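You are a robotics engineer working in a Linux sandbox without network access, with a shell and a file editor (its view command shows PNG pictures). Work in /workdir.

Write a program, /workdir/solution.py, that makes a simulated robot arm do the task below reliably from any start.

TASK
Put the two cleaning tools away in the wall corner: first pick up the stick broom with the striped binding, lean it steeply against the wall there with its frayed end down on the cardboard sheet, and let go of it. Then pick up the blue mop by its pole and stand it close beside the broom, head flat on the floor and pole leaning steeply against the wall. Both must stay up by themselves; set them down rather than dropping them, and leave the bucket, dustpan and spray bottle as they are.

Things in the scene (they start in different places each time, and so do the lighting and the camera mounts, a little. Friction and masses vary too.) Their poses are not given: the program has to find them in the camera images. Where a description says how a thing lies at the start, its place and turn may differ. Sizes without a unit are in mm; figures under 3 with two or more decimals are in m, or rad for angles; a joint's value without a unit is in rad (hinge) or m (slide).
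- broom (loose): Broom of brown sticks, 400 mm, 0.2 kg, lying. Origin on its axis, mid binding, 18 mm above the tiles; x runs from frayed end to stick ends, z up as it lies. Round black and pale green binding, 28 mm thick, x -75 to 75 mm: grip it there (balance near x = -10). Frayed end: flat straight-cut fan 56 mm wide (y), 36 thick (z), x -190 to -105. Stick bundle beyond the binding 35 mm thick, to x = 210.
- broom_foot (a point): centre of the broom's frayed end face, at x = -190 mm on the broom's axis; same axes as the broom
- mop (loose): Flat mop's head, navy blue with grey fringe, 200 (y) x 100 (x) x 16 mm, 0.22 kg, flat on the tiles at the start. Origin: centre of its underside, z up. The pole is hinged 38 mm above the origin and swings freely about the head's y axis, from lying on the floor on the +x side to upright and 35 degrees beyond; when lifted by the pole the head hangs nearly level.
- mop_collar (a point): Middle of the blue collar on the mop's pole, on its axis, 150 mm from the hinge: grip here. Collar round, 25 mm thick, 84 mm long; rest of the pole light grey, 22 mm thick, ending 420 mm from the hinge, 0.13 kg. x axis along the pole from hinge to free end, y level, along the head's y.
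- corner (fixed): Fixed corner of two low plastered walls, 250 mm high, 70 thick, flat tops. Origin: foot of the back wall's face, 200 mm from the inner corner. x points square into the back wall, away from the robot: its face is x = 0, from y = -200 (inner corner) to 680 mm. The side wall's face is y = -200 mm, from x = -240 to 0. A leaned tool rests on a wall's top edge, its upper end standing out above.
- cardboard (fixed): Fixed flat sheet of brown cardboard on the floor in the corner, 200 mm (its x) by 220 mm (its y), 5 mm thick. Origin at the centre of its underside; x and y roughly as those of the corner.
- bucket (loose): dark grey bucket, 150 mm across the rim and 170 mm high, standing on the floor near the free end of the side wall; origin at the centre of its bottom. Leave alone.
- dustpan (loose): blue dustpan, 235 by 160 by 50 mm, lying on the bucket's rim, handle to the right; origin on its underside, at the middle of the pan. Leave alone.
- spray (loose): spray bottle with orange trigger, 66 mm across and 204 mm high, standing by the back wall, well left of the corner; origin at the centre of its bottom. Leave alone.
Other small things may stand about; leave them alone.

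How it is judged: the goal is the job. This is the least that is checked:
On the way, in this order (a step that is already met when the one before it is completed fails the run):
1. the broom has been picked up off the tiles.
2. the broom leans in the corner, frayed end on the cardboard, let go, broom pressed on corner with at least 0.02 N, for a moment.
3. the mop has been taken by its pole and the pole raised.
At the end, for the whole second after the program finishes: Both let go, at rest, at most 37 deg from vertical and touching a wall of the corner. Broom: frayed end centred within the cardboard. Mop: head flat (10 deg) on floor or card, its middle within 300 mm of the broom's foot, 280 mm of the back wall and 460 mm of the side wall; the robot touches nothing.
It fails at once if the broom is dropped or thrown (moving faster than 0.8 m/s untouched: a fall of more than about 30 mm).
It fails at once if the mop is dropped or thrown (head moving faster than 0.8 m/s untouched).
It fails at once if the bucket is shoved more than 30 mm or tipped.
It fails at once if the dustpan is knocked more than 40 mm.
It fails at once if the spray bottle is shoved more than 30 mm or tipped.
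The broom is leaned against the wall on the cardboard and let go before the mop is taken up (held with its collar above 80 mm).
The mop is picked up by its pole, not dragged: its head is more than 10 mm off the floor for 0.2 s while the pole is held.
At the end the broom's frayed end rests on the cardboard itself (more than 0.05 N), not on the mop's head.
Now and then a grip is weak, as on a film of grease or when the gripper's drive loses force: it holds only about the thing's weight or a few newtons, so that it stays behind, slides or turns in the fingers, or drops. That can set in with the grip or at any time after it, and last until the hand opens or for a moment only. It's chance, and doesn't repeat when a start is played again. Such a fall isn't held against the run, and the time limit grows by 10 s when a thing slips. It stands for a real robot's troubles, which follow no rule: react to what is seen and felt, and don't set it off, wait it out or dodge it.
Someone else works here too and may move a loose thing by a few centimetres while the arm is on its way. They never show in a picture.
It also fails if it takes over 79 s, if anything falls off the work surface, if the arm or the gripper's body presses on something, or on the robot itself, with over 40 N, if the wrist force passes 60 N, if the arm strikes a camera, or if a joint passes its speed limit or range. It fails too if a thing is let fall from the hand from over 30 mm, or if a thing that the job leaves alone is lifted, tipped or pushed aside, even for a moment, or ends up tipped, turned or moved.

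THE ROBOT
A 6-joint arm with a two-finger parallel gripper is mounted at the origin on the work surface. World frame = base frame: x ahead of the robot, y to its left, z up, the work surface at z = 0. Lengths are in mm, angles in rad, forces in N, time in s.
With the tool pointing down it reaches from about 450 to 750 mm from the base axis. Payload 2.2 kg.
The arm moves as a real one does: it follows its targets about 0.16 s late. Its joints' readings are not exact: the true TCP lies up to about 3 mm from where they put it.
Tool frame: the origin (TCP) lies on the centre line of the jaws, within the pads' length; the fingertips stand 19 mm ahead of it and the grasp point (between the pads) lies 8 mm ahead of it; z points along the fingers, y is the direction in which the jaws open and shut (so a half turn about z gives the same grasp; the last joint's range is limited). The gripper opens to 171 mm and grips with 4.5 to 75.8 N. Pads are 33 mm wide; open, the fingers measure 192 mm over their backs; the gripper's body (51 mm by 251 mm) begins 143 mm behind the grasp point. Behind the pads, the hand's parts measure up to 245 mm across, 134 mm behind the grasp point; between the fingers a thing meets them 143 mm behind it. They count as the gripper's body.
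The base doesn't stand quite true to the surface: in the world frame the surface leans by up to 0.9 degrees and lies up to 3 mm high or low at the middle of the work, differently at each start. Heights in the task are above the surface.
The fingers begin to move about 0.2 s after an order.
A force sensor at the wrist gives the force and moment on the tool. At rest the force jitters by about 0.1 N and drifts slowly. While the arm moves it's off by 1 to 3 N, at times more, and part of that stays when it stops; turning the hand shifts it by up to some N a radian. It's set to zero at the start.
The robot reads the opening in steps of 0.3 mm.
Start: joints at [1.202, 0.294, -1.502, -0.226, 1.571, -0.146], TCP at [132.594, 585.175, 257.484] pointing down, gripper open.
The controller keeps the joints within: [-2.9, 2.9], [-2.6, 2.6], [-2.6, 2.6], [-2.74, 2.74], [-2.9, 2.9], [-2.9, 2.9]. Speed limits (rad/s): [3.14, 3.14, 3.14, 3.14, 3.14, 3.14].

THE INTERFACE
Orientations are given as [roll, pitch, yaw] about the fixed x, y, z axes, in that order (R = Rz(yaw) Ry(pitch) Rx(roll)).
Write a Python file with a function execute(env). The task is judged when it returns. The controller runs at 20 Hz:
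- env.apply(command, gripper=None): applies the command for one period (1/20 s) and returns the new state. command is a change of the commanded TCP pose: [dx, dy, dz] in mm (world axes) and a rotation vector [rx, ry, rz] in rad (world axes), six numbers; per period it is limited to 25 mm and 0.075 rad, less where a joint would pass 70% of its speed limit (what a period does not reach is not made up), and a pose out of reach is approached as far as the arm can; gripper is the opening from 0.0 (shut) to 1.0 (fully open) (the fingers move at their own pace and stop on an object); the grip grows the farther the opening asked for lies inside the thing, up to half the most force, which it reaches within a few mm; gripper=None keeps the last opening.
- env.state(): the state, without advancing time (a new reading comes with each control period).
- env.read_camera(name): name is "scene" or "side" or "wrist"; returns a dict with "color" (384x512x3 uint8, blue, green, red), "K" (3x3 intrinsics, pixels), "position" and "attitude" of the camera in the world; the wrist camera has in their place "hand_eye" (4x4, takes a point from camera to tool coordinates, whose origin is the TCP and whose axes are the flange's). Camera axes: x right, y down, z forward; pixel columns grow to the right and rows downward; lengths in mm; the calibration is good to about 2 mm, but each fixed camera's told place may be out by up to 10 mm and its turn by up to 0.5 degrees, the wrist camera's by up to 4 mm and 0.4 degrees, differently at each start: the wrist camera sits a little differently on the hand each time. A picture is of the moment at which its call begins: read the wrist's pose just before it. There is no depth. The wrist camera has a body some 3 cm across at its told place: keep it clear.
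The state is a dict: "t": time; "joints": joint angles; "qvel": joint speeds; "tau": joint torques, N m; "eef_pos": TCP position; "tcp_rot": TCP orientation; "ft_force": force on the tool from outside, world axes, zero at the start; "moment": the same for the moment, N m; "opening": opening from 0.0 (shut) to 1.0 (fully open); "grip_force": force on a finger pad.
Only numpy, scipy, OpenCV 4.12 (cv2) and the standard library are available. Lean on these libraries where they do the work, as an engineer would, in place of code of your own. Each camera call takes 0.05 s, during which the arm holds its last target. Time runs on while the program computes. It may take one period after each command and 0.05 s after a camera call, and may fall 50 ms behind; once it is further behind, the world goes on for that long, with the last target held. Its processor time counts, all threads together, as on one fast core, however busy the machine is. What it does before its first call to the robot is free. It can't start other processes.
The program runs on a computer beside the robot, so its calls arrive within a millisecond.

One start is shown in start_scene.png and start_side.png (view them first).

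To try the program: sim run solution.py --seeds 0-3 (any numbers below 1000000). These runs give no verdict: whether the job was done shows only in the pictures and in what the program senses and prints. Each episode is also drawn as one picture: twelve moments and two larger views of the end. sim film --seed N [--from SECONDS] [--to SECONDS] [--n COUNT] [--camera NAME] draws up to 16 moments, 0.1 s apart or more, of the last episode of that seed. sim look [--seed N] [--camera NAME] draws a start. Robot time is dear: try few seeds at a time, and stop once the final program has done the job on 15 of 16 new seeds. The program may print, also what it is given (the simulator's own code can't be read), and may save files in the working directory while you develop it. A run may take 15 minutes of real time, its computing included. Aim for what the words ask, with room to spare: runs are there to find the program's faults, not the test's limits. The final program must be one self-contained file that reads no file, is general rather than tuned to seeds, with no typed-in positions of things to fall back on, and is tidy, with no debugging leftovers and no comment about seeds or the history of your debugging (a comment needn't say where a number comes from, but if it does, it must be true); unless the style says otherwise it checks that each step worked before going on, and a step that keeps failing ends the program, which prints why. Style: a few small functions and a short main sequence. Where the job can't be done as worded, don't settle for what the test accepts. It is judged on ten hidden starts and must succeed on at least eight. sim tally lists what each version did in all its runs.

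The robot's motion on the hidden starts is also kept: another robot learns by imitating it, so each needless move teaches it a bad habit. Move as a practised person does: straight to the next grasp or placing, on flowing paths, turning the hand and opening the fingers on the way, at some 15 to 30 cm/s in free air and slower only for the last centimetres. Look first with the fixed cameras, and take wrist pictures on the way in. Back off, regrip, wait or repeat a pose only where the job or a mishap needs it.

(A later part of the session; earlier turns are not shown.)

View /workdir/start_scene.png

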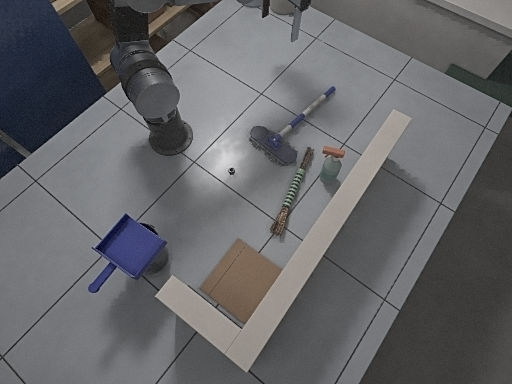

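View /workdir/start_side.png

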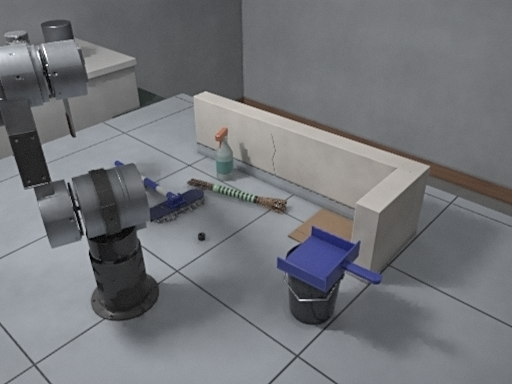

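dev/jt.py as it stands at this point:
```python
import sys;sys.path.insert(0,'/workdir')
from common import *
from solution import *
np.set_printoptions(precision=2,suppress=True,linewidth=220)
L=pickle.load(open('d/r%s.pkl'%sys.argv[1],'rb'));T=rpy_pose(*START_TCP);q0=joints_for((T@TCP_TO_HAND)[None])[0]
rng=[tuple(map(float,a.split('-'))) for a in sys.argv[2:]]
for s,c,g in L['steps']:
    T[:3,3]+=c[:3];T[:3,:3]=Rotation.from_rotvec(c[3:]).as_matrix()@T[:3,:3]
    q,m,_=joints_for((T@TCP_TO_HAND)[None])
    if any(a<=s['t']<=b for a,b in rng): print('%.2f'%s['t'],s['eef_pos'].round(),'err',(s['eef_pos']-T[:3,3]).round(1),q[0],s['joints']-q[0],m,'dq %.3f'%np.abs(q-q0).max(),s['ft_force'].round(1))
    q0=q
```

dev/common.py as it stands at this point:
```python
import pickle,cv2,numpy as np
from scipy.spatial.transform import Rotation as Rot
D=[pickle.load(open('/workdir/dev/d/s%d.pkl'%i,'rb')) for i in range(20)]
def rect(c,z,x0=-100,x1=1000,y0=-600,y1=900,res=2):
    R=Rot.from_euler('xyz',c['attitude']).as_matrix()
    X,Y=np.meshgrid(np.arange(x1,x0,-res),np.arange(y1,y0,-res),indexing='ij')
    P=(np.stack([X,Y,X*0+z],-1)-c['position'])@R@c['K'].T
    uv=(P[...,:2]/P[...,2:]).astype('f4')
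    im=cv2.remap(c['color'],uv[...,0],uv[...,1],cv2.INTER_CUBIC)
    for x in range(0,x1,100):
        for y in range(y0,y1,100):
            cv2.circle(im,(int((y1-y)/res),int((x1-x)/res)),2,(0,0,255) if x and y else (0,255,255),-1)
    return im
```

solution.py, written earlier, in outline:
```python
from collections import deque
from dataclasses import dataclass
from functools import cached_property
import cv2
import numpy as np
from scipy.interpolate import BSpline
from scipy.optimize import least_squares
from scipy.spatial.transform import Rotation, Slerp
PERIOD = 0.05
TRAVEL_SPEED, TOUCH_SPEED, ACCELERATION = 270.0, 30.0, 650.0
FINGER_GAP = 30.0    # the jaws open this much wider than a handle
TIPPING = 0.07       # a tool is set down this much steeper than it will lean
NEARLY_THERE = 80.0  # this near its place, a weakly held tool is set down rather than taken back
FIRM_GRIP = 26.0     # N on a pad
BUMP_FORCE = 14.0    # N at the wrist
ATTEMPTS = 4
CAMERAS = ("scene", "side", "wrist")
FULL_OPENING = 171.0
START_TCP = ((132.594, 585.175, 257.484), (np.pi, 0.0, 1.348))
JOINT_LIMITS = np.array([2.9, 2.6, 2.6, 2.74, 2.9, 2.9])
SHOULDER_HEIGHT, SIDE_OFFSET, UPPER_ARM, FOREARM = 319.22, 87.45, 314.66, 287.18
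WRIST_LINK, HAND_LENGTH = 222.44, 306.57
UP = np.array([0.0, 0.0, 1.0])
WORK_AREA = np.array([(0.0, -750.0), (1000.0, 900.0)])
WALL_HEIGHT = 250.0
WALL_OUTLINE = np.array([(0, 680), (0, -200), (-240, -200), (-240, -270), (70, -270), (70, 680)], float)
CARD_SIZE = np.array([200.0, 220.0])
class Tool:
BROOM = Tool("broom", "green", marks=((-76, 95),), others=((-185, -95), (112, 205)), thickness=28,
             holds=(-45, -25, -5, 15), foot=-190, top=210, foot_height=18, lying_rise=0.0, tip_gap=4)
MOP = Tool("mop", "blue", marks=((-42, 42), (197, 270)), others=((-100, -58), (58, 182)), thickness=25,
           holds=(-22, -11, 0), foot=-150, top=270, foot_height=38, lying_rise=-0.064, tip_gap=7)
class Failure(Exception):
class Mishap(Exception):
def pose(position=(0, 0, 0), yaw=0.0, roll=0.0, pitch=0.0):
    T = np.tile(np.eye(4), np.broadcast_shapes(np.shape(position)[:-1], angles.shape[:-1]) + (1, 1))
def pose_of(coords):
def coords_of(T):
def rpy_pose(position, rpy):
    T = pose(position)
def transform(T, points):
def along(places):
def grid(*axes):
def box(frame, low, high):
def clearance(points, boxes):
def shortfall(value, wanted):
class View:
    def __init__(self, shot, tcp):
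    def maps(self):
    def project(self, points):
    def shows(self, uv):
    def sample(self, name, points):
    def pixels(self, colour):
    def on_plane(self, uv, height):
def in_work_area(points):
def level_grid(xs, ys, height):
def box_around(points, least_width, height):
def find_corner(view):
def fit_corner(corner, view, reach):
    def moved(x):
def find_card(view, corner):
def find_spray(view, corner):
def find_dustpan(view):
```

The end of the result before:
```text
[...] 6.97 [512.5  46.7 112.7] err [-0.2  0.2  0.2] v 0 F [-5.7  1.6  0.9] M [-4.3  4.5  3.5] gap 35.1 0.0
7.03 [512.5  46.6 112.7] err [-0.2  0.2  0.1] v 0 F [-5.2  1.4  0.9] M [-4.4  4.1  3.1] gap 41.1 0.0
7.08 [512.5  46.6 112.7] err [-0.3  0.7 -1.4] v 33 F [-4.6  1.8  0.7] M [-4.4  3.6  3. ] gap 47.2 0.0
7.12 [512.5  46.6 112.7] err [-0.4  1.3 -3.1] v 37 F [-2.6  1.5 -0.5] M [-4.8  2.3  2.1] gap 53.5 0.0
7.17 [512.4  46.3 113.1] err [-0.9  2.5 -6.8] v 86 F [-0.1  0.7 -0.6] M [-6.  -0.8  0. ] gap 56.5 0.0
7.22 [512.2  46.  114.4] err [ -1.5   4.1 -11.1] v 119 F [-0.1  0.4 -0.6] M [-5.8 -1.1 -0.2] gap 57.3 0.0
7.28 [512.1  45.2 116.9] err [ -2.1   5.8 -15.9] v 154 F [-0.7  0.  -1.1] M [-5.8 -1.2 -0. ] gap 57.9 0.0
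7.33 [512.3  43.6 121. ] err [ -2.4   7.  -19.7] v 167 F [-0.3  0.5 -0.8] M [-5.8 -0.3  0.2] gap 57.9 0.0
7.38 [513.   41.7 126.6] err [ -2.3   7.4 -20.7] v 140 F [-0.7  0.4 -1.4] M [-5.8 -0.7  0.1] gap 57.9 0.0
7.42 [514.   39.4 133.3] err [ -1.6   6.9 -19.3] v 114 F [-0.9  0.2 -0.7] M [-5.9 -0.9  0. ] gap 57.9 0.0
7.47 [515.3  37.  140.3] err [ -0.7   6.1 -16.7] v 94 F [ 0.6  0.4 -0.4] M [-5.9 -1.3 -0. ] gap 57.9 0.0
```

```bash
cd /workdir && sed -n 330,568p solution.py
```

```bash
cd /workdir && cat dev/tail.py; cat dev/mock.py; cd dev; python3 jt.py 110 4.7-6; cd ..; sim film --seed 110 --from 4.6 --to 7 --n 8
```

```text
def frayed_end_first(T, views):
    """The broom's pose or its reverse, whichever has the wide fan and the broad green band in place."""
    def likeness(T, view):
        fan = view.sample("brown", transform(T, level_grid(np.arange(-180, -110, 5), np.arange(-28, 29, 4), 0)))
        band = view.sample("green", transform(T, level_grid(np.arange(72, 92, 2), np.arange(-8, 9, 4), 0)))
        return min(fan[:, :7].clip(0, 2).mean(), fan[:, 8:].clip(0, 2).mean()) + band.clip(0, 4).mean()

    reverse = T @ pose((sum(BROOM.marks[0]), 0, 0), np.pi)
    return max((T, reverse), key=lambda T: sum(likeness(T, view) for view in views))


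def thin_spots(tool, view, height):
    """Places on a level plane under the pixels of the tool's colour, without those of broad patches."""
    spots = view.on_plane(view.pixels(tool.colour)[::1 + 8 * view.on_wrist], height)
    spots = np.unique((spots[in_work_area(spots), :2] / 14).round(), axis=0) * 14
    spots = np.c_[spots, np.full(len(spots), height)]
    ring = transform(pose(yaw=np.arange(0, 2 * np.pi, 0.3)), along([45]))[:, 0]
    return spots[(view.sample(tool.colour, spots[:, None] + ring) > 1).mean(1) < 0.36] if len(spots) else spots


def find_tool(tool, views, rises=(0.0,)):
    """Search the work area for the tool, its foot on the floor and its handle raised by one of the rises."""
    T, best = None, 0.45
    for rise in np.add(rises, tool.lying_rise):
        height = tool.foot_height * (np.cos(rise) if tool is BROOM else 1) - tool.foot * np.sin(rise)
        spots = np.concatenate([thin_spots(tool, view, height) for view in views])
        poses = pose(spots[:, None], np.arange(0, 2 * np.pi, 0.07), 0, -rise).reshape(-1, 4, 4)
        found, score = best_pose(tool, poses, views)
        if score > best:
            T, best = found, score * (1.15 if rise <= 0 else 1)  # lying is the likeliest
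    T = None if T is None else fit_resting(tool, T, views)
    return frayed_end_first(T, views) if tool is BROOM and T is not None and T[2, 0] < 0.05 else T


def track_tool(tool, T, view):
    """The tool's pose in a new picture, if it is within a few centimetres of T."""
    moves = grid(np.arange(-54, 55, 9), np.arange(-54, 55, 9), [0], np.arange(-0.2, 0.21, 0.1), [0], [0])
    found, score = best_pose(tool, pose_of(coords_of(T) + moves), [view])
    if evidence(tool, T[None], view)[0] > score - 0.1:
        found = T
    return fit_resting(tool, found, [view]) if score > 0.2 else None


def find_grip(tool, grip, hand, views):
    """The grip after the tool has slid or turned between the pads, or None."""
    def slipped(slide, turn, sink=0.0):
        return hand @ pose(pitch=turn) @ np.linalg.inv(grip) @ pose(along(slide) + sink * UP)

    slips = grid(np.arange(-120, 61, 5), np.arange(-1.0, 0.8, 0.04))
    scores = sum(evidence(tool, slipped(*slips.T), view) for view in views) - np.abs(slips) @ (0.001, 0.1)
    slide, turn = slips[scores.argmax()]
    T = fit_tool(tool, views, lambda x: slipped(slide + 20 * x[0], turn + 0.15 * x[1], 6 * x[2]), 3)
    return None if T is None or scores.max() < 0.3 else np.linalg.inv(T) @ hand


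def centred(held):
    """A tool's pose in the hand, moved into the plane midway between the jaws."""
    T = pose(held[:3, 3] * (1, 0, 1))
    T[:3, :3] = Rotation.align_vectors([held[:3, 0] * (1, 0, 1)], [held[:3, 0]])[0].as_matrix() @ held[:3, :3]
    return T


# ---------------------------------------------------------------- planning

def joints_for(hands):
    """Joint angles for hand poses, how far each is from the arm's limits, and the pose of the fourth joint."""
    wrist = hands[..., :3, 3] + HAND_LENGTH * hands[..., :3, 2]
    radius = np.sqrt(np.maximum(wrist[..., 0] ** 2 + wrist[..., 1] ** 2 - SIDE_OFFSET ** 2, 1))
    q1 = np.arctan2(wrist[..., 1], wrist[..., 0]) - np.arctan2(SIDE_OFFSET, radius)
    R = (pose(yaw=-q1) @ hands)[..., :3, :3]
    pitch, roll = np.arctan2(R[..., 0, 2], R[..., 2, 2]), -np.arcsin(np.clip(R[..., 1, 2], -1, 1))
    out = radius - WRIST_LINK * np.cos(pitch)
    up = wrist[..., 2] + WRIST_LINK * np.sin(pitch) - SHOULDER_HEIGHT
    span = np.hypot(out, up)
    bend = np.arccos(np.clip((span ** 2 - UPPER_ARM ** 2 - FOREARM ** 2) / (2 * UPPER_ARM * FOREARM), -1, 0.99))
    q2 = np.arctan2(out, up) - np.arctan2(FOREARM * np.sin(bend), UPPER_ARM + FOREARM * np.cos(bend))
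    q = np.stack([q1, q2, -bend, pitch + np.pi / 2 - q2 - bend, roll + np.pi / 2,
                  -np.arctan2(R[..., 1, 0], R[..., 1, 1])], -1)
    margin = np.minimum.reduce([(JOINT_LIMITS - np.abs(q)).min(-1), (UPPER_ARM + FOREARM - 5 - span) / 100,
                                (np.hypot(out, np.maximum(up, 0)) - 140) / 150, (up + SHOULDER_HEIGHT - 90) / 300])
    return q, margin, pose(yaw=q1) @ pose(np.stack([out, 0 * out, up + SHOULDER_HEIGHT], -1))


def hand_for(q):
    """The hand pose at given joint angles."""
    return (pose(yaw=q[0]) @ pose((0, SIDE_OFFSET, SHOULDER_HEIGHT), pitch=q[1]) @ pose(UPPER_ARM * UP, pitch=-q[2])
            @ pose(FOREARM * UP, pitch=q[3] - np.pi / 2) @ pose(along(WRIST_LINK), roll=q[4] - np.pi / 2)
            @ pose(-HAND_LENGTH * UP, -q[5]))


def fingertips(tool):
    """Outer corners of the fingertips when the jaws are open for the tool."""
    back = (tool.thickness + FINGER_GAP) / 2 + 8
    return grid([-16.5, 16.5], [-back, back], [-11])


def hand_points(tool):
    """Points on the outside of the fingers, the gripper's body, the camera and the wrist."""
    return np.r_[fingertips(tool), fingertips(tool) + 70 * UP, grid([-26, 26], np.linspace(-126, 126, 9), [142]),
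                 grid([-26, 26], [-126, 0, 126], [228]), grid([-26, 26], [-126, 126], [185]),
                 [(88, 0, 212), (45, 0, 300), (0, -45, 300), (0, 45, 300)]]


def tool_points(tool):
    """Points on the outside of a carried tool; the mop's head is taken to turn with the pole."""
    handle = grid(np.linspace(tool.foot + 60, tool.top, 8), [-15, 15], [0])
    foot = grid([0], [-28, 28], [0]) if tool is BROOM else grid([-30], np.linspace(-105, 105, 5), [-40, 0, 40])
    return np.r_[handle, foot + along(tool.foot)]


def tool_boxes(tool, T):
    handle = box(T, (tool.foot, -20, -18), (tool.top, 20, 18))
    if tool is BROOM:
        return [handle]
    hinge = transform(T, along([tool.foot]))[0]
    return [handle, box(pose(hinge, coords_of(T)[3]), (-50, -110, -40), (50, 110, 0))]


def strain(hands, points, boxes, room):
    """Cost of hand poses: too little room around the points on them, or too near the arm's limits."""
    _, margin, joint = joints_for(hands)
    points = np.concatenate([transform(hands, points), transform(joint, grid([45], [-60, 130], [-45]))], -2)
    return shortfall(clearance(points, boxes), room) + shortfall(margin, 0.25)


class Site:
    """What is known of the corner and of the things about it."""

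    def __init__(self, view):
        self.corner = find_corner(view)
        self.card = find_card(view, self.corner)
        self.spray, self.dustpan = find_spray(view, self.corner), find_dustpan(view)
        self.doubt = np.zeros(3)
        self.tools = {tool: find_tool(tool, [view]) for tool in (BROOM, MOP)}
        for tool, T in self.tools.items():
            if T is None:
                raise Failure(f"the {tool.name} was not found")

    def correct(self, tool, T):
        """Note a tool's pose as seen from close by.

        Either the tool has been moved or the fixed camera is off, and then the bottle is elsewhere too.
        """
        self.doubt = np.clip(self.doubt + (T - self.tools[tool])[:3, 3], -25, 25) * (1, 1, 0)
        self.tools[tool] = T

    def obstacles(self, handled):
        walls = [box(self.corner, (0, -270, -50), (70, 680, WALL_HEIGHT)),
                 box(self.corner, (-240, -270, -50), (70, -200, WALL_HEIGHT))]
        tools = [b for tool, T in self.tools.items() if tool is not handled for b in tool_boxes(tool, T)]
        spray = [self.spray, (self.spray[0] @ pose(-self.doubt), self.spray[1])]
        return walls + tools + spray + [self.dustpan, box(pose(), (-80, -80, -50), (80, 80, 400))]

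    def leaning(self, tool, lean):
        """Pose of the tool leaning on the back wall: the broom on the card, the mop's head just beside it."""
        if tool is BROOM:
            side, height = self.card[1] + 30, 5 + 18 * np.sin(lean)
        else:
            side, height = self.card[1] + CARD_SIZE[1] / 2 + 120, tool.foot_height
        distance = (WALL_HEIGHT - height) * np.tan(lean) + tool.thickness / 2 / np.cos(lean)
        return self.corner @ pose((-distance, side, height), pitch=lean - np.pi / 2) @ pose(along(-tool.foot))

    def wall_gap(self, tool, T):
        """Angle through which a standing tool has to tip to meet the back wall's top edge."""
        foot, top = transform(np.linalg.inv(self.corner) @ T, along([tool.foot, tool.top]))
        rise = WALL_HEIGHT - tool.foot_height
        return (np.arctan2(-foot[0], rise) - tool.thickness / 2 / np.hypot(foot[0], rise)
                - np.arctan2(top[0] - foot[0], top[2] - foot[2]))

    def felt_wall(self, tool, T):
        """Shift the corner to where a tool met it, if that is within the camera's error."""
        shift = -WALL_HEIGHT * self.wall_gap(tool, T)
        if abs(shift) < 15:
            self.corner = self.corner @ pose(along(shift))

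    def is_put_away(self, tool):
        """Whether the tool, as last seen, leans steeply on the back wall with its foot in its place."""
        T = self.tools[tool]
        if T[2, 0] < np.cos(np.radians(34)) or self.wall_gap(tool, T) > 0.14:
            return False
        feet = {t: transform(np.linalg.inv(self.corner) @ P, along([t.foot]))[0, :2] for t, P in self.tools.items()}
        if tool is BROOM:
            return np.all(np.abs(feet[BROOM] - self.card) < CARD_SIZE / 2 - 15)
        return np.linalg.norm(feet[MOP] - feet[BROOM]) < 280 and feet[MOP][1] < 240


def choose_lean(site, tool, grips):
    """For each grip the least cost of leaning the tool with it, and the angle that gives it."""
    leans = np.radians([20, 23, 26])
    foot = pose(along(tool.foot))
    stances = np.array([site.leaning(tool, lean) for lean in leans])[:, None]
    steeper = stances @ foot @ pose(pitch=-TIPPING) @ np.linalg.inv(foot)
    cost = strain(stances @ grips, hand_points(tool), site.obstacles(tool), 20)
    cost += shortfall(joints_for(steeper @ grips)[1], 0.2) + 1.5 * (leans - leans[0])[:, None]
    return cost.min(0), leans[cost.argmin(0)]


def plan_grips(site, tool):
    """Grips, slanted up the handle and rolled about it, each with what it costs apart from the pick."""
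    hold, roll, slant = grid(tool.holds, np.arange(-0.48, 0.49, 0.08), np.radians(np.arange(5, 46, 5))).T
    T, grips = site.tools[tool], pose(along(hold), 0, roll, slant)
    normals = pose(roll=roll)[:, :3, 2]
    lowest = transform(T @ grips, fingertips(tool))[..., 2].min(1)
    raised = np.maximum((tool.tip_gap - lowest) / np.cos(roll), -4)
    grips[:, :3, 3] += normals * raised[:, None]
    bite = 11 * np.cos(slant) + 8 * np.sin(slant) - raised  # of the pads beyond the axis
    cost = shortfall(bite, 10) + 0.5 * roll ** 2 + 0.5 * (slant - 0.52) ** 2 + ((hold + 5) / 200) ** 2
    return grips, cost + choose_lean(site, tool, grips)[0]


def choose_grip(site, tool, grips, cost, kept=None):
    """The cheapest grip for the tool where it now is; an earlier choice is kept unless clearly worse."""
    cost = cost + 2 * strain(site.tools[tool] @ grips, hand_points(tool), site.obstacles(tool), 35)
    choice = kept if kept is not None and cost[kept] < cost.min() + 0.1 else cost.argmin()
    hand = site.tools[tool] @ grips[choice]
    if clearance(transform(hand, hand_points(tool)), site.obstacles(tool)) < -5 or joints_for(hand)[1] < -0.1:
        raise Failure(f"there is no room or reach to grip the {tool.name}")
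    return choice


def spline(controls, count):
    """Samples of the clamped cubic B-spline(s) with the control points (n, ..., 6)."""
    knots = np.r_[0, 0, 0, np.linspace(0, 1, len(controls) - 2), 1, 1, 1]
    return BSpline(knots, controls, 3)(np.linspace(0, 1, count))


def plan_path(site, tool, points, offset, outset, arrival, costs=(0.0,)):
    """Hand poses along the shortest clear curve of a frame in which the hand is at offset.

    outset holds alternative first control points (alternatives, n, 6), each with one of the costs, and
    arrival the last ones (m, 6). Between them the curve may make a detour upwards or away from the wall.
    """
    first, back, lift = grid(range(len(outset)), [0, 50, 100, 160], [0, 50, 110]).T
    outset = np.swapaxes(np.array(outset)[np.int32(first)], 0, 1)
    detour = np.c_[np.outer(back, -site.corner[:3, 0]) + np.outer(lift, UP), np.zeros((len(back), 3))]
    middle = [outset[-1] + share * (arrival[0] - outset[-1]) + detour for share in (1 / 3, 2 / 3)]
    controls = np.array(np.broadcast_arrays(*outset, *middle, *arrival))
    hands = pose_of(spline(controls, 32)) @ offset
    length = np.linalg.norm(np.diff(hands[..., :3, 3], axis=0), axis=-1).sum(0)
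```

```text

# ---- development wrapper
import pickle, time, traceback, functools
_execute = execute
_F = None
def _put(k, v):
    global _F
    if _F is None:
        key = int(v[2]['position'][0] * 1000); print('key', key); _F = open('/workdir/dev/d/k%d.pkl' % key, 'wb')
    pickle.dump((k, v), _F); _F.flush()
class _Env:
    def __init__(s, env): s.e = env; s.t = 0
    def state(s): return _fake(s, s.e.state())
    def apply(s, c, g=None):
        st = s.e.apply(c, _hack(s, g)); st = _fake(s, st); s.t = st['t']; s.st = st
        _put('steps', (st, np.array(c), g)); return st
    def read_camera(s, n):
        st = s.e.state(); r = s.e.read_camera(n); _put('pics', (n, st, r)); return r
def _hack(s, g): return g
def _fake(s, st): return st
def _wrap(name, show=None):
    f = globals()[name]
    def g(*a, **k):
        t = _E.t
        if not show: print('%.2f %s' % (t, name))
        r = f(*a, **k)
        if show and (name != 'find_spray' or r): print('%.2f   %s %s' % (t, name, show(r, *a)))
        return r
    globals()[name] = g
def _c(T):
    if T is None: return None
    c = coords_of(T); return np.r_[c[:3], np.degrees(c[3:])].round(1)
def execute(env):
    global _E
    np.set_printoptions(suppress=True, linewidth=200, precision=2)
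    _E = _Env(env)
    for n in ('reach', 'plan_carry', 'set_down', 'let_go', 'relocate'): _wrap(n)
    for n in ('track_tool', 'find_tool', 'find_corner', 'find_grip'):
        if n in globals(): _wrap(n, lambda r, *a: _c(r))
    _wrap('find_spray', lambda r, *a: r and (np.linalg.inv(r[0])[:2, 3].round(), r[1][:2].round()))
    _wrap('grasp', lambda r, *a: _c(r.grip))
    _wrap('still_there', lambda r, *a: r)
    sd = set_down
    def sd2(arm, site, hold):
        c = site.corner; sd(arm, site, hold); T = hold.tool_pose
        print('   foot', (np.linalg.inv(site.corner) @ T @ (hold.tool.foot, 0, 0, 1))[:3].round(), 'lean %.1f wall %.1f' % (np.degrees(np.arccos(T[2, 0])), (site.corner - c)[0, 3]), 'NO WALL' * (c is site.corner))
    globals()['set_down'] = sd2
    mi = Hold.marks_in
    def marks_in(s, v):
        r = mi(s, v); _put('marks', (_E.t, s.tool.name, r)); return r
    Hold.marks_in = marks_in
    try: _execute(_E)
    except Exception: print(traceback.format_exc())
    print('end %.2f' % _E.t)
    for i in range(20): _E.apply(np.zeros(6))
    for n in ('scene', 'side'): _E.read_camera(n)
import sys,copy;sys.path.insert(0,'/workdir')
from common import *
import solution as S
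from solution import *
import glob
np.set_printoptions(precision=2,suppress=True,linewidth=220)
sites=[(str(i),Site(View(d['scene'],None))) for i,d in enumerate(D)]
for f in glob.glob('d/r*.pkl'):
    if int(f[3:-4])>19: sites.append((f[3:-4],Site(View(pickle.load(open(f,'rb'))['pics'][0][2],None))))
class Env:
    def __init__(s): s.T=rpy_pose(*START_TCP);s.t=0;s.g=1
    def state(s): return dict(t=s.t,eef_pos=s.T[:3,3].copy(),tcp_rot=Rotation.from_matrix(s.T[:3,:3]).as_euler('xyz'),ft_force=np.zeros(3),opening=max(s.g,26/171),grip_force=38*(s.g==0))
    def apply(s,c,g):
        assert np.linalg.norm(c[:3])<25 and np.linalg.norm(c[3:])<.075,c
        s.T[:3,3]+=c[:3];s.T[:3,:3]=Rotation.from_rotvec(c[3:]).as_matrix()@s.T[:3,:3];s.t+=.05;s.g=g;rec.append((ph[0],s.T@TCP_TO_HAND));return s.state()
Arm.look=lambda s,c:None
Hold.marks_in=lambda s,v:{};Hold.has_slipped=lambda s:False
def touch(s,path,d,f):
    n=len(path) if f==4 else 8 if d[2] else int(len(path)*.45)
    for h in path[:n]: s.step(h)
    return False
Arm.touch=touch
S.print=lambda *a:None
S.track_tool=lambda tool,T,v:true[tool]
rng=np.random.default_rng(int(sys.argv[1]));nudge=float(sys.argv[2])
for name,s0 in sites:
    site=copy.copy(s0);site.tools=dict(s0.tools);rec=[];ph=[0];arm=Arm(Env());true={};out=name.ljust(3)
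    for tool in(BROOM,MOP):
        while 1:
            a=rng.uniform(0,6.28);T=pose((nudge*np.cos(a),nudge*np.sin(a),0))@site.tools[tool]
            if not nudge or clearance(transform(T,along(np.linspace(tool.foot,tool.top,20))),site.obstacles(tool))>10:break
        true[tool]=T;site.spray_seen_close=False
        rec.clear();ph[0]=0;hold=grasp(arm,site,tool);ph[0]=1;carry(arm,site,hold);ph[0]=2;set_down(arm,site,hold);ph[0]=3;let_go(arm,tool,170*(tool is BROOM))
        out+=' | %s%s'%(tool.name[0],'')+' %3.0f %3.0f'%tuple(np.degrees(coords_of(hold.grip)[4:]))
        for p in range(4):
            H=np.array([h for k,h in rec if k==p]);q,m,w=joints_for(H)
            cl=clearance(transform(H,hand_points(tool)),site.obstacles(tool)).min()
            out+='  %.1fs m%5.2f c%3.0f'%(len(H)*.05,m.min(),cl)
            if p==1: out+=' t%3.0f'%clearance(transform(H[:-22]@np.linalg.inv(hold.grip),tool_points(tool)),site.obstacles(tool)).min()
    print(out)
4.72 [515.  71.  26.] err [ 0.2 -0.   0.3] [ 0.07  0.6  -2.13 -1.18  1.4  -1.66] [-0. -0.  0.  0. -0. -0.] [0.47] dq 0.000 [-0.2  0.3  0.1]
4.78 [515.  71.  26.] err [ 0.2 -0.   0.3] [ 0.07  0.6  -2.13 -1.18  1.4  -1.66] [-0. -0.  0.  0. -0. -0.] [0.47] dq 0.000 [-0.2  0.3  0.2]
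4.83 [515.  71.  26.] err [ 0.2 -0.   0.3] [ 0.07  0.6  -2.13 -1.18  1.4  -1.66] [-0. -0.  0.  0. -0.  0.] [0.47] dq 0.000 [-0.5  0.2  0.8]
4.92 [515.  71.  26.] err [ 0.2  0.1 -1.8] [ 0.06  0.59 -2.14 -1.17  1.41 -1.67] [ 0.01  0.01  0.   -0.01 -0.01  0.01] [0.46] dq 0.012 [-0.9  0.3  1.5]
4.97 [515.  71.  26.] err [ 0.1  0.3 -3.8] [ 0.05  0.58 -2.14 -1.16  1.42 -1.68] [ 0.01  0.02  0.   -0.02 -0.02  0.01] [0.46] dq 0.012 [0.5 0.  0.3]
5.03 [515.  72.  26.] err [-0.5  0.7 -5.7] [ 0.05  0.57 -2.14 -1.15  1.43 -1.68] [ 0.02  0.02  0.   -0.02 -0.03  0.02] [0.46] dq 0.012 [ 0.2 -0.2 -0.6]
5.08 [514.  72.  27.] err [-1.1  0.9 -7.9] [ 0.04  0.55 -2.14 -1.14  1.45 -1.7 ] [ 0.02  0.03  0.   -0.03 -0.04  0.02] [0.46] dq 0.018 [ 0.7 -0.  -1.2]
5.12 [514.  71.  29.] err [ -1.2   1.3 -11. ] [ 0.02  0.53 -2.14 -1.11  1.48 -1.71] [ 0.03  0.04  0.   -0.04 -0.06  0.03] [0.46] dq 0.028 [-0.1  0.1 -1.8]
5.17 [514.  72.  31.] err [ -1.5   2.2 -14.8] [-0.    0.51 -2.14 -1.08  1.52 -1.73] [ 0.05  0.06 -0.   -0.06 -0.07  0.04] [0.46] dq 0.036 [ 0.1  1.1 -2. ]
5.22 [514.  71.  35.] err [ -2.    3.2 -18.8] [-0.03  0.48 -2.13 -1.04  1.56 -1.76] [ 0.06  0.07 -0.01 -0.09 -0.09  0.06] [0.47] dq 0.042 [ 0.9  1.4 -2.3]
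5.28 [513.  71.  39.] err [ -2.7   4.4 -23. ] [-0.06  0.44 -2.12 -0.99  1.61 -1.79] [ 0.07  0.09 -0.01 -0.11 -0.11  0.07] [0.48] dq 0.051 [ 0.3  1.1 -2.1]
5.33 [512.  70.  45.] err [ -3.9   5.8 -27.2] [-0.1   0.41 -2.11 -0.93  1.66 -1.83] [ 0.09  0.09 -0.02 -0.14 -0.13  0.08] [0.49] dq 0.061 [ 0.1  1.2 -2.8]
5.38 [512.  69.  51.] err [ -4.6   7.2 -30.2] [-0.13  0.38 -2.09 -0.86  1.71 -1.86] [ 0.1   0.1  -0.04 -0.16 -0.14  0.09] [0.51] dq 0.067 [-0.   1.1 -2.5]
5.42 [513.  67.  60.] err [ -4.6   8.3 -31.6] [-0.17  0.35 -2.07 -0.79  1.76 -1.9 ] [ 0.1   0.09 -0.05 -0.18 -0.15  0.1 ] [0.53] dq 0.071 [-1.1  0.  -1. ]
5.47 [514.  64.  69.] err [ -4.4   9.2 -31.8] [-0.2   0.33 -2.05 -0.72  1.8  -1.93] [ 0.1   0.08 -0.06 -0.2  -0.15  0.11] [0.55] dq 0.071 [-0.6  0.3 -2.5]
5.53 [515.  61.  78.] err [ -4.2   9.9 -31.4] [-0.23  0.31 -2.02 -0.65  1.85 -1.97] [ 0.1   0.07 -0.07 -0.21 -0.14  0.11] [0.58] dq 0.071 [ 1.3 -0.4 -1.9]
5.58 [516.  58.  88.] err [ -4.1  10.5 -30.7] [-0.26  0.3  -1.99 -0.58  1.88 -2.  ] [ 0.1   0.06 -0.08 -0.21 -0.14  0.11] [0.61] dq 0.071 [ 1.3 -0.5 -1.7]
5.67 [515.  52. 103.] err [ -6.6  10.3 -27.2] [-0.3   0.29 -1.94 -0.48  1.93 -2.05] [ 0.08  0.03 -0.09 -0.19 -0.11  0.09] [0.66] dq 0.100 [-14.8   4.6  -2.2]
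5.72 [514.  51. 108.] err [-4.3  3.3 -6.3] [-0.26  0.31 -1.99 -0.58  1.88 -2.  ] [ 0.02  0.   -0.02 -0.03 -0.02  0.01] [0.61] dq 0.100 [-18.9   8.9  -3.3]
5.78 [513.  46. 112.] err [-4.9 -1.  -3.1] [-0.26  0.31 -1.99 -0.58  1.88 -2.  ] [ 0.   -0.   -0.01  0.   -0.01  0.  ] [0.61] dq 0.000 [-28.8   3.   -1.2]
5.83 [513.  46. 112.] err [-5.  -1.2 -2.5] [-0.26  0.31 -1.99 -0.58  1.88 -2.  ] [-0.   -0.   -0.01  0.01 -0.01  0.  ] [0.61] dq 0.000 [-26.4   2.2   1.2]
5.88 [513.  46. 112.] err [-5.  -1.2 -2.5] [-0.26  0.31 -1.99 -0.58  1.88 -2.  ] [-0.   -0.   -0.01  0.01 -0.   -0.  ] [0.61] dq 0.000 [-27.2   1.7   3.1]
5.92 [513.  46. 112.] err [-5.  -1.2 -2.5] [-0.26  0.31 -1.99 -0.58  1.88 -2.  ] [-0.   -0.   -0.01  0.01 -0.   -0.  ] [0.61] dq 0.000 [-25.2   0.9   2.4]
5.97 [513.  46. 112.] err [-5.  -1.2 -2.5] [-0.26  0.31 -1.99 -0.58  1.88 -2.  ] [-0.   -0.   -0.01  0.01 -0.   -0.  ] [0.61] dq 0.000 [-25.6   0.2   3. ]
picture: /workdir/pics/part_4_110.png
```

View /workdir/pics/part_4_110.png

```bash
cd /workdir/dev && cat > c110.py <<'E'
import sys;sys.path.insert(0,'/workdir')
from common import *
from solution import *
np.set_printoptions(precision=1,suppress=True,linewidth=220)
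L=pickle.load(open('d/r%s.pkl'%sys.argv[1],'rb'))
site=Site(View(L['pics'][0][2],None))
print(coords_of(site.corner)*[1,1,1,57.3,1,1])
a,b=map(float,sys.argv[2].split('-'))
P=hand_points(BROOM)
for s,c,g in L['steps']:
    if a<=s['t']<=b:
        H=rpy_pose(s['eef_pos'],s['tcp_rot'])@TCP_TO_HAND
        W=transform(H,P)
        cl=clearance(W[:,None],site.obstacles(BROOM)[:2]); i=cl.argmin()
        F=s['ft_force'];M=s['moment']
        print('%.2f'%s['t'],coords_of(H)*[1,1,1,57.3,57.3,57.3],'wall %.0f'%cl[i],P[i],W[i],'spray %.0f'%clearance(W,[site.spray]),'F',F,'Fhand',H[:3,:3].T@F,'Mh',H[:3,:3].T@M*1000)
E
python3 c110.py 110 4.7-6
```

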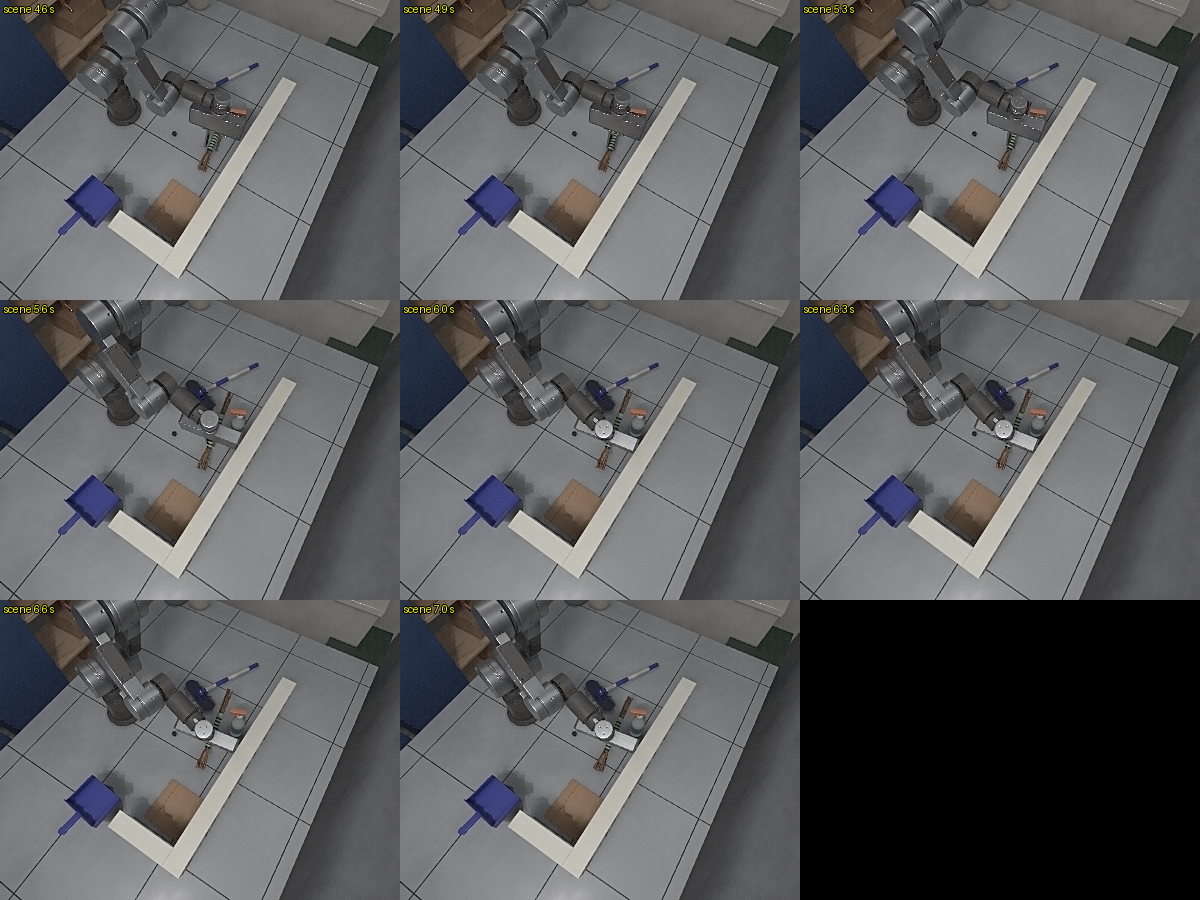

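```text
[ 651.3 -230.4    0.    -1.3    0.     0. ]
4.72 [515.4  69.9  18.   99.2  -0.   10. ] wall 19 [ -26. -126.  142.] [639.9  89.1 162.5] spray 25 F [-0.2  0.3  0.1] Fhand [0.3 0.2 0.1] Mh [  -2.2 -275.6   14.5]
4.78 [515.4  69.9  18.   99.2  -0.   10. ] wall 19 [ -26. -126.  142.] [639.9  89.1 162.5] spray 25 F [-0.2  0.3  0.2] Fhand [0.3 0.1 0.2] Mh [   0.7 -278.5    3.3]
4.83 [515.4  69.9  18.   99.2  -0.   10. ] wall 19 [ -26. -126.  142.] [639.8  89.1 162.4] spray 25 F [-0.5  0.2  0.8] Fhand [0.2 0.5 0.9] Mh [ 130.5 -274.5    7.5]
4.92 [515.4  69.9  18.   99.2  -0.   10. ] wall 19 [ -26. -126.  142.] [639.8  89.1 162.4] spray 25 F [-0.9  0.3  1.5] Fhand [0.1 0.9 1.6] Mh [ 225.7 -239.1    7.7]
4.97 [515.3  70.   18.   99.2  -0.    9.9] wall 19 [ -26. -126.  142.] [639.8  89.  162.4] spray 25 F [0.5 0.  0.3] Fhand [-0.1 -0.5  0.3] Mh [-139.3  -45.6  -23. ]
5.03 [514.7  70.3  18.2  99.3   0.1   9.6] wall 19 [ -26. -126.  142.] [639.6  88.6 162.3] spray 25 F [ 0.2 -0.2 -0.6] Fhand [-0.1 -0.2 -0.6] Mh [-139.7  -60.3   16.4]
5.08 [514.2  70.3  19.1  99.3   0.2   9.1] wall 19 [ -26. -126.  142.] [639.5  87.4 163.1] spray 27 F [ 0.7 -0.  -1.2] Fhand [ 0.1 -0.7 -1.2] Mh [-83.4 -12.3  29.5]
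5.12 [514.1  70.3  21.   99.3   0.2   8.4] wall 19 [ -26. -126.  142.] [639.7  85.8 164.8] spray 28 F [-0.1  0.1 -1.8] Fhand [ 0.4  0.1 -1.7] Mh [-32.6 -33.   -2.3]
5.17 [513.9  70.5  23.5  99.3   0.2   7.5] wall 18 [ -26. -126.  142.] [640.   83.7 167.2] spray 30 F [ 0.1  1.1 -2. ] Fhand [ 1.3 -0.3 -1.8] Mh [-35.4 -91.6   6.8]
5.22 [513.6  70.5  26.9  99.3   0.3   6.2] wall 18 [ -26. -126.  142.] [640.4  80.5 170.3] spray 33 F [ 0.9  1.4 -2.3] Fhand [ 1.4 -1.1 -2.1] Mh [ -41. -136.    5.]
5.28 [513.2  70.2  31.3  99.3   0.4   4.5] wall 17 [ -26. -126.  142.] [640.8  76.2 174.1] spray 37 F [ 0.3  1.1 -2.1] Fhand [ 1.2 -0.5 -2. ] Mh [ -57.4 -160.     4.6]
5.33 [512.4  69.7  36.7  99.3   0.5   2.5] wall 17 [ -26. -126.  185.] [641.3  72.7 221.5] spray 42 F [ 0.1  1.2 -2.8] Fhand [ 1.3 -0.3 -2.8] Mh [  35.8 -108.3   -0.6]
5.38 [512.1  68.6  43.4  99.3   0.6   0.2] wall 15 [ -26. -126.  185.] [642.6  64.2 227.1] spray 49 F [-0.   1.1 -2.5] Fhand [ 1.1 -0.2 -2.5] Mh [ 34.8 -27.3   2.3]
5.42 [512.7  67.   51.7  99.3   0.6  -2.4] wall 13 [ -26. -126.  185.] [644.5  54.3 234. ] spray 57 F [-1.1  0.  -1. ] Fhand [ 0.2  1.1 -1. ] Mh [-15.5 102.9  -1.6]
5.47 [513.6  64.9  60.9  99.3   0.6  -5.2] wall 11 [ -26. -126.  185.] [646.7  43.4 241.5] spray 61 F [-0.6  0.3 -2.5] Fhand [ 0.2  0.5 -2.5] Mh [-20.2 228.9  -2.6]
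5.53 [514.6  62.3  70.3  99.2   0.6  -8. ] wall 8 [ -26. -126.  185.] [648.9  31.9 248.7] spray 63 F [ 1.3 -0.4 -1.9] Fhand [-0.9 -1.2 -1.8] Mh [-12.5 353.3  -9.4]
5.58 [515.4  59.4  79.8  99.1   0.5 -10.8] wall 8 [ -26. -126.  142.] [649.3  28.  213.3] spray 66 F [ 1.3 -0.5 -1.7] Fhand [-1.  -1.2 -1.5] Mh [-20.9 467.3  -6.4]
5.67 [514.4  54.1  95.1  99.    0.7 -15.9] wall 6 [ -26. -126.  142.] [650.4  10.9 222.9] spray 70 F [-14.8   4.6  -2.2] Fhand [ 5.9 13.9 -4.1] Mh [2024.8  -25.8  542. ]
5.72 [513.1  53.  100.7  99.    0.9 -18.2] wall 6 [ -26. -126.  142.] [650.3   4.9 225.5] spray 71 F [-18.9   8.9  -3.3] Fhand [10.  17.3 -7. ] Mh [2720.2 -706.6  732.7]
5.78 [512.5  48.9 103.9  98.8   1.1 -19. ] wall 6 [ -26. -126.  142.] [650.2  -1.6 227.3] spray 75 F [-28.8   3.   -1.2] Fhand [ 6.4 28.  -4. ] Mh [3892.9 -196.   939.1]
5.83 [512.4  48.6 104.6  98.6   1.2 -19.2] wall 6 [ -26. -126.  142.] [650.2  -2.6 227.5] spray 76 F [-26.4   2.2   1.2] Fhand [ 6.  25.8 -1.4] Mh [2887.    10.8  145.6]
5.88 [512.5  48.6 104.6  98.7   1.1 -19.3] wall 6 [ -26. -126.  142.] [650.2  -2.7 227.5] spray 76 F [-27.2   1.7   3.1] Fhand [ 6.3 26.7  0.5] Mh [2734.4   94.7  213.7]
5.92 [512.4  48.7 104.6  98.6   1.1 -19.3] wall 6 [ -26. -126.  142.] [650.2  -2.7 227.5] spray 76 F [-25.2   0.9   2.4] Fhand [ 5.  24.9  0.3] Mh [2533.7  227.6   32.6]
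5.97 [512.5  48.6 104.6  98.6   1.1 -19.3] wall 6 [ -26. -126.  142.] [650.2  -2.7 227.5] spray 76 F [-25.6   0.2   3. ] Fhand [ 4.6 25.3  1. ] Mh [2461.8  287.1   16.5]
```

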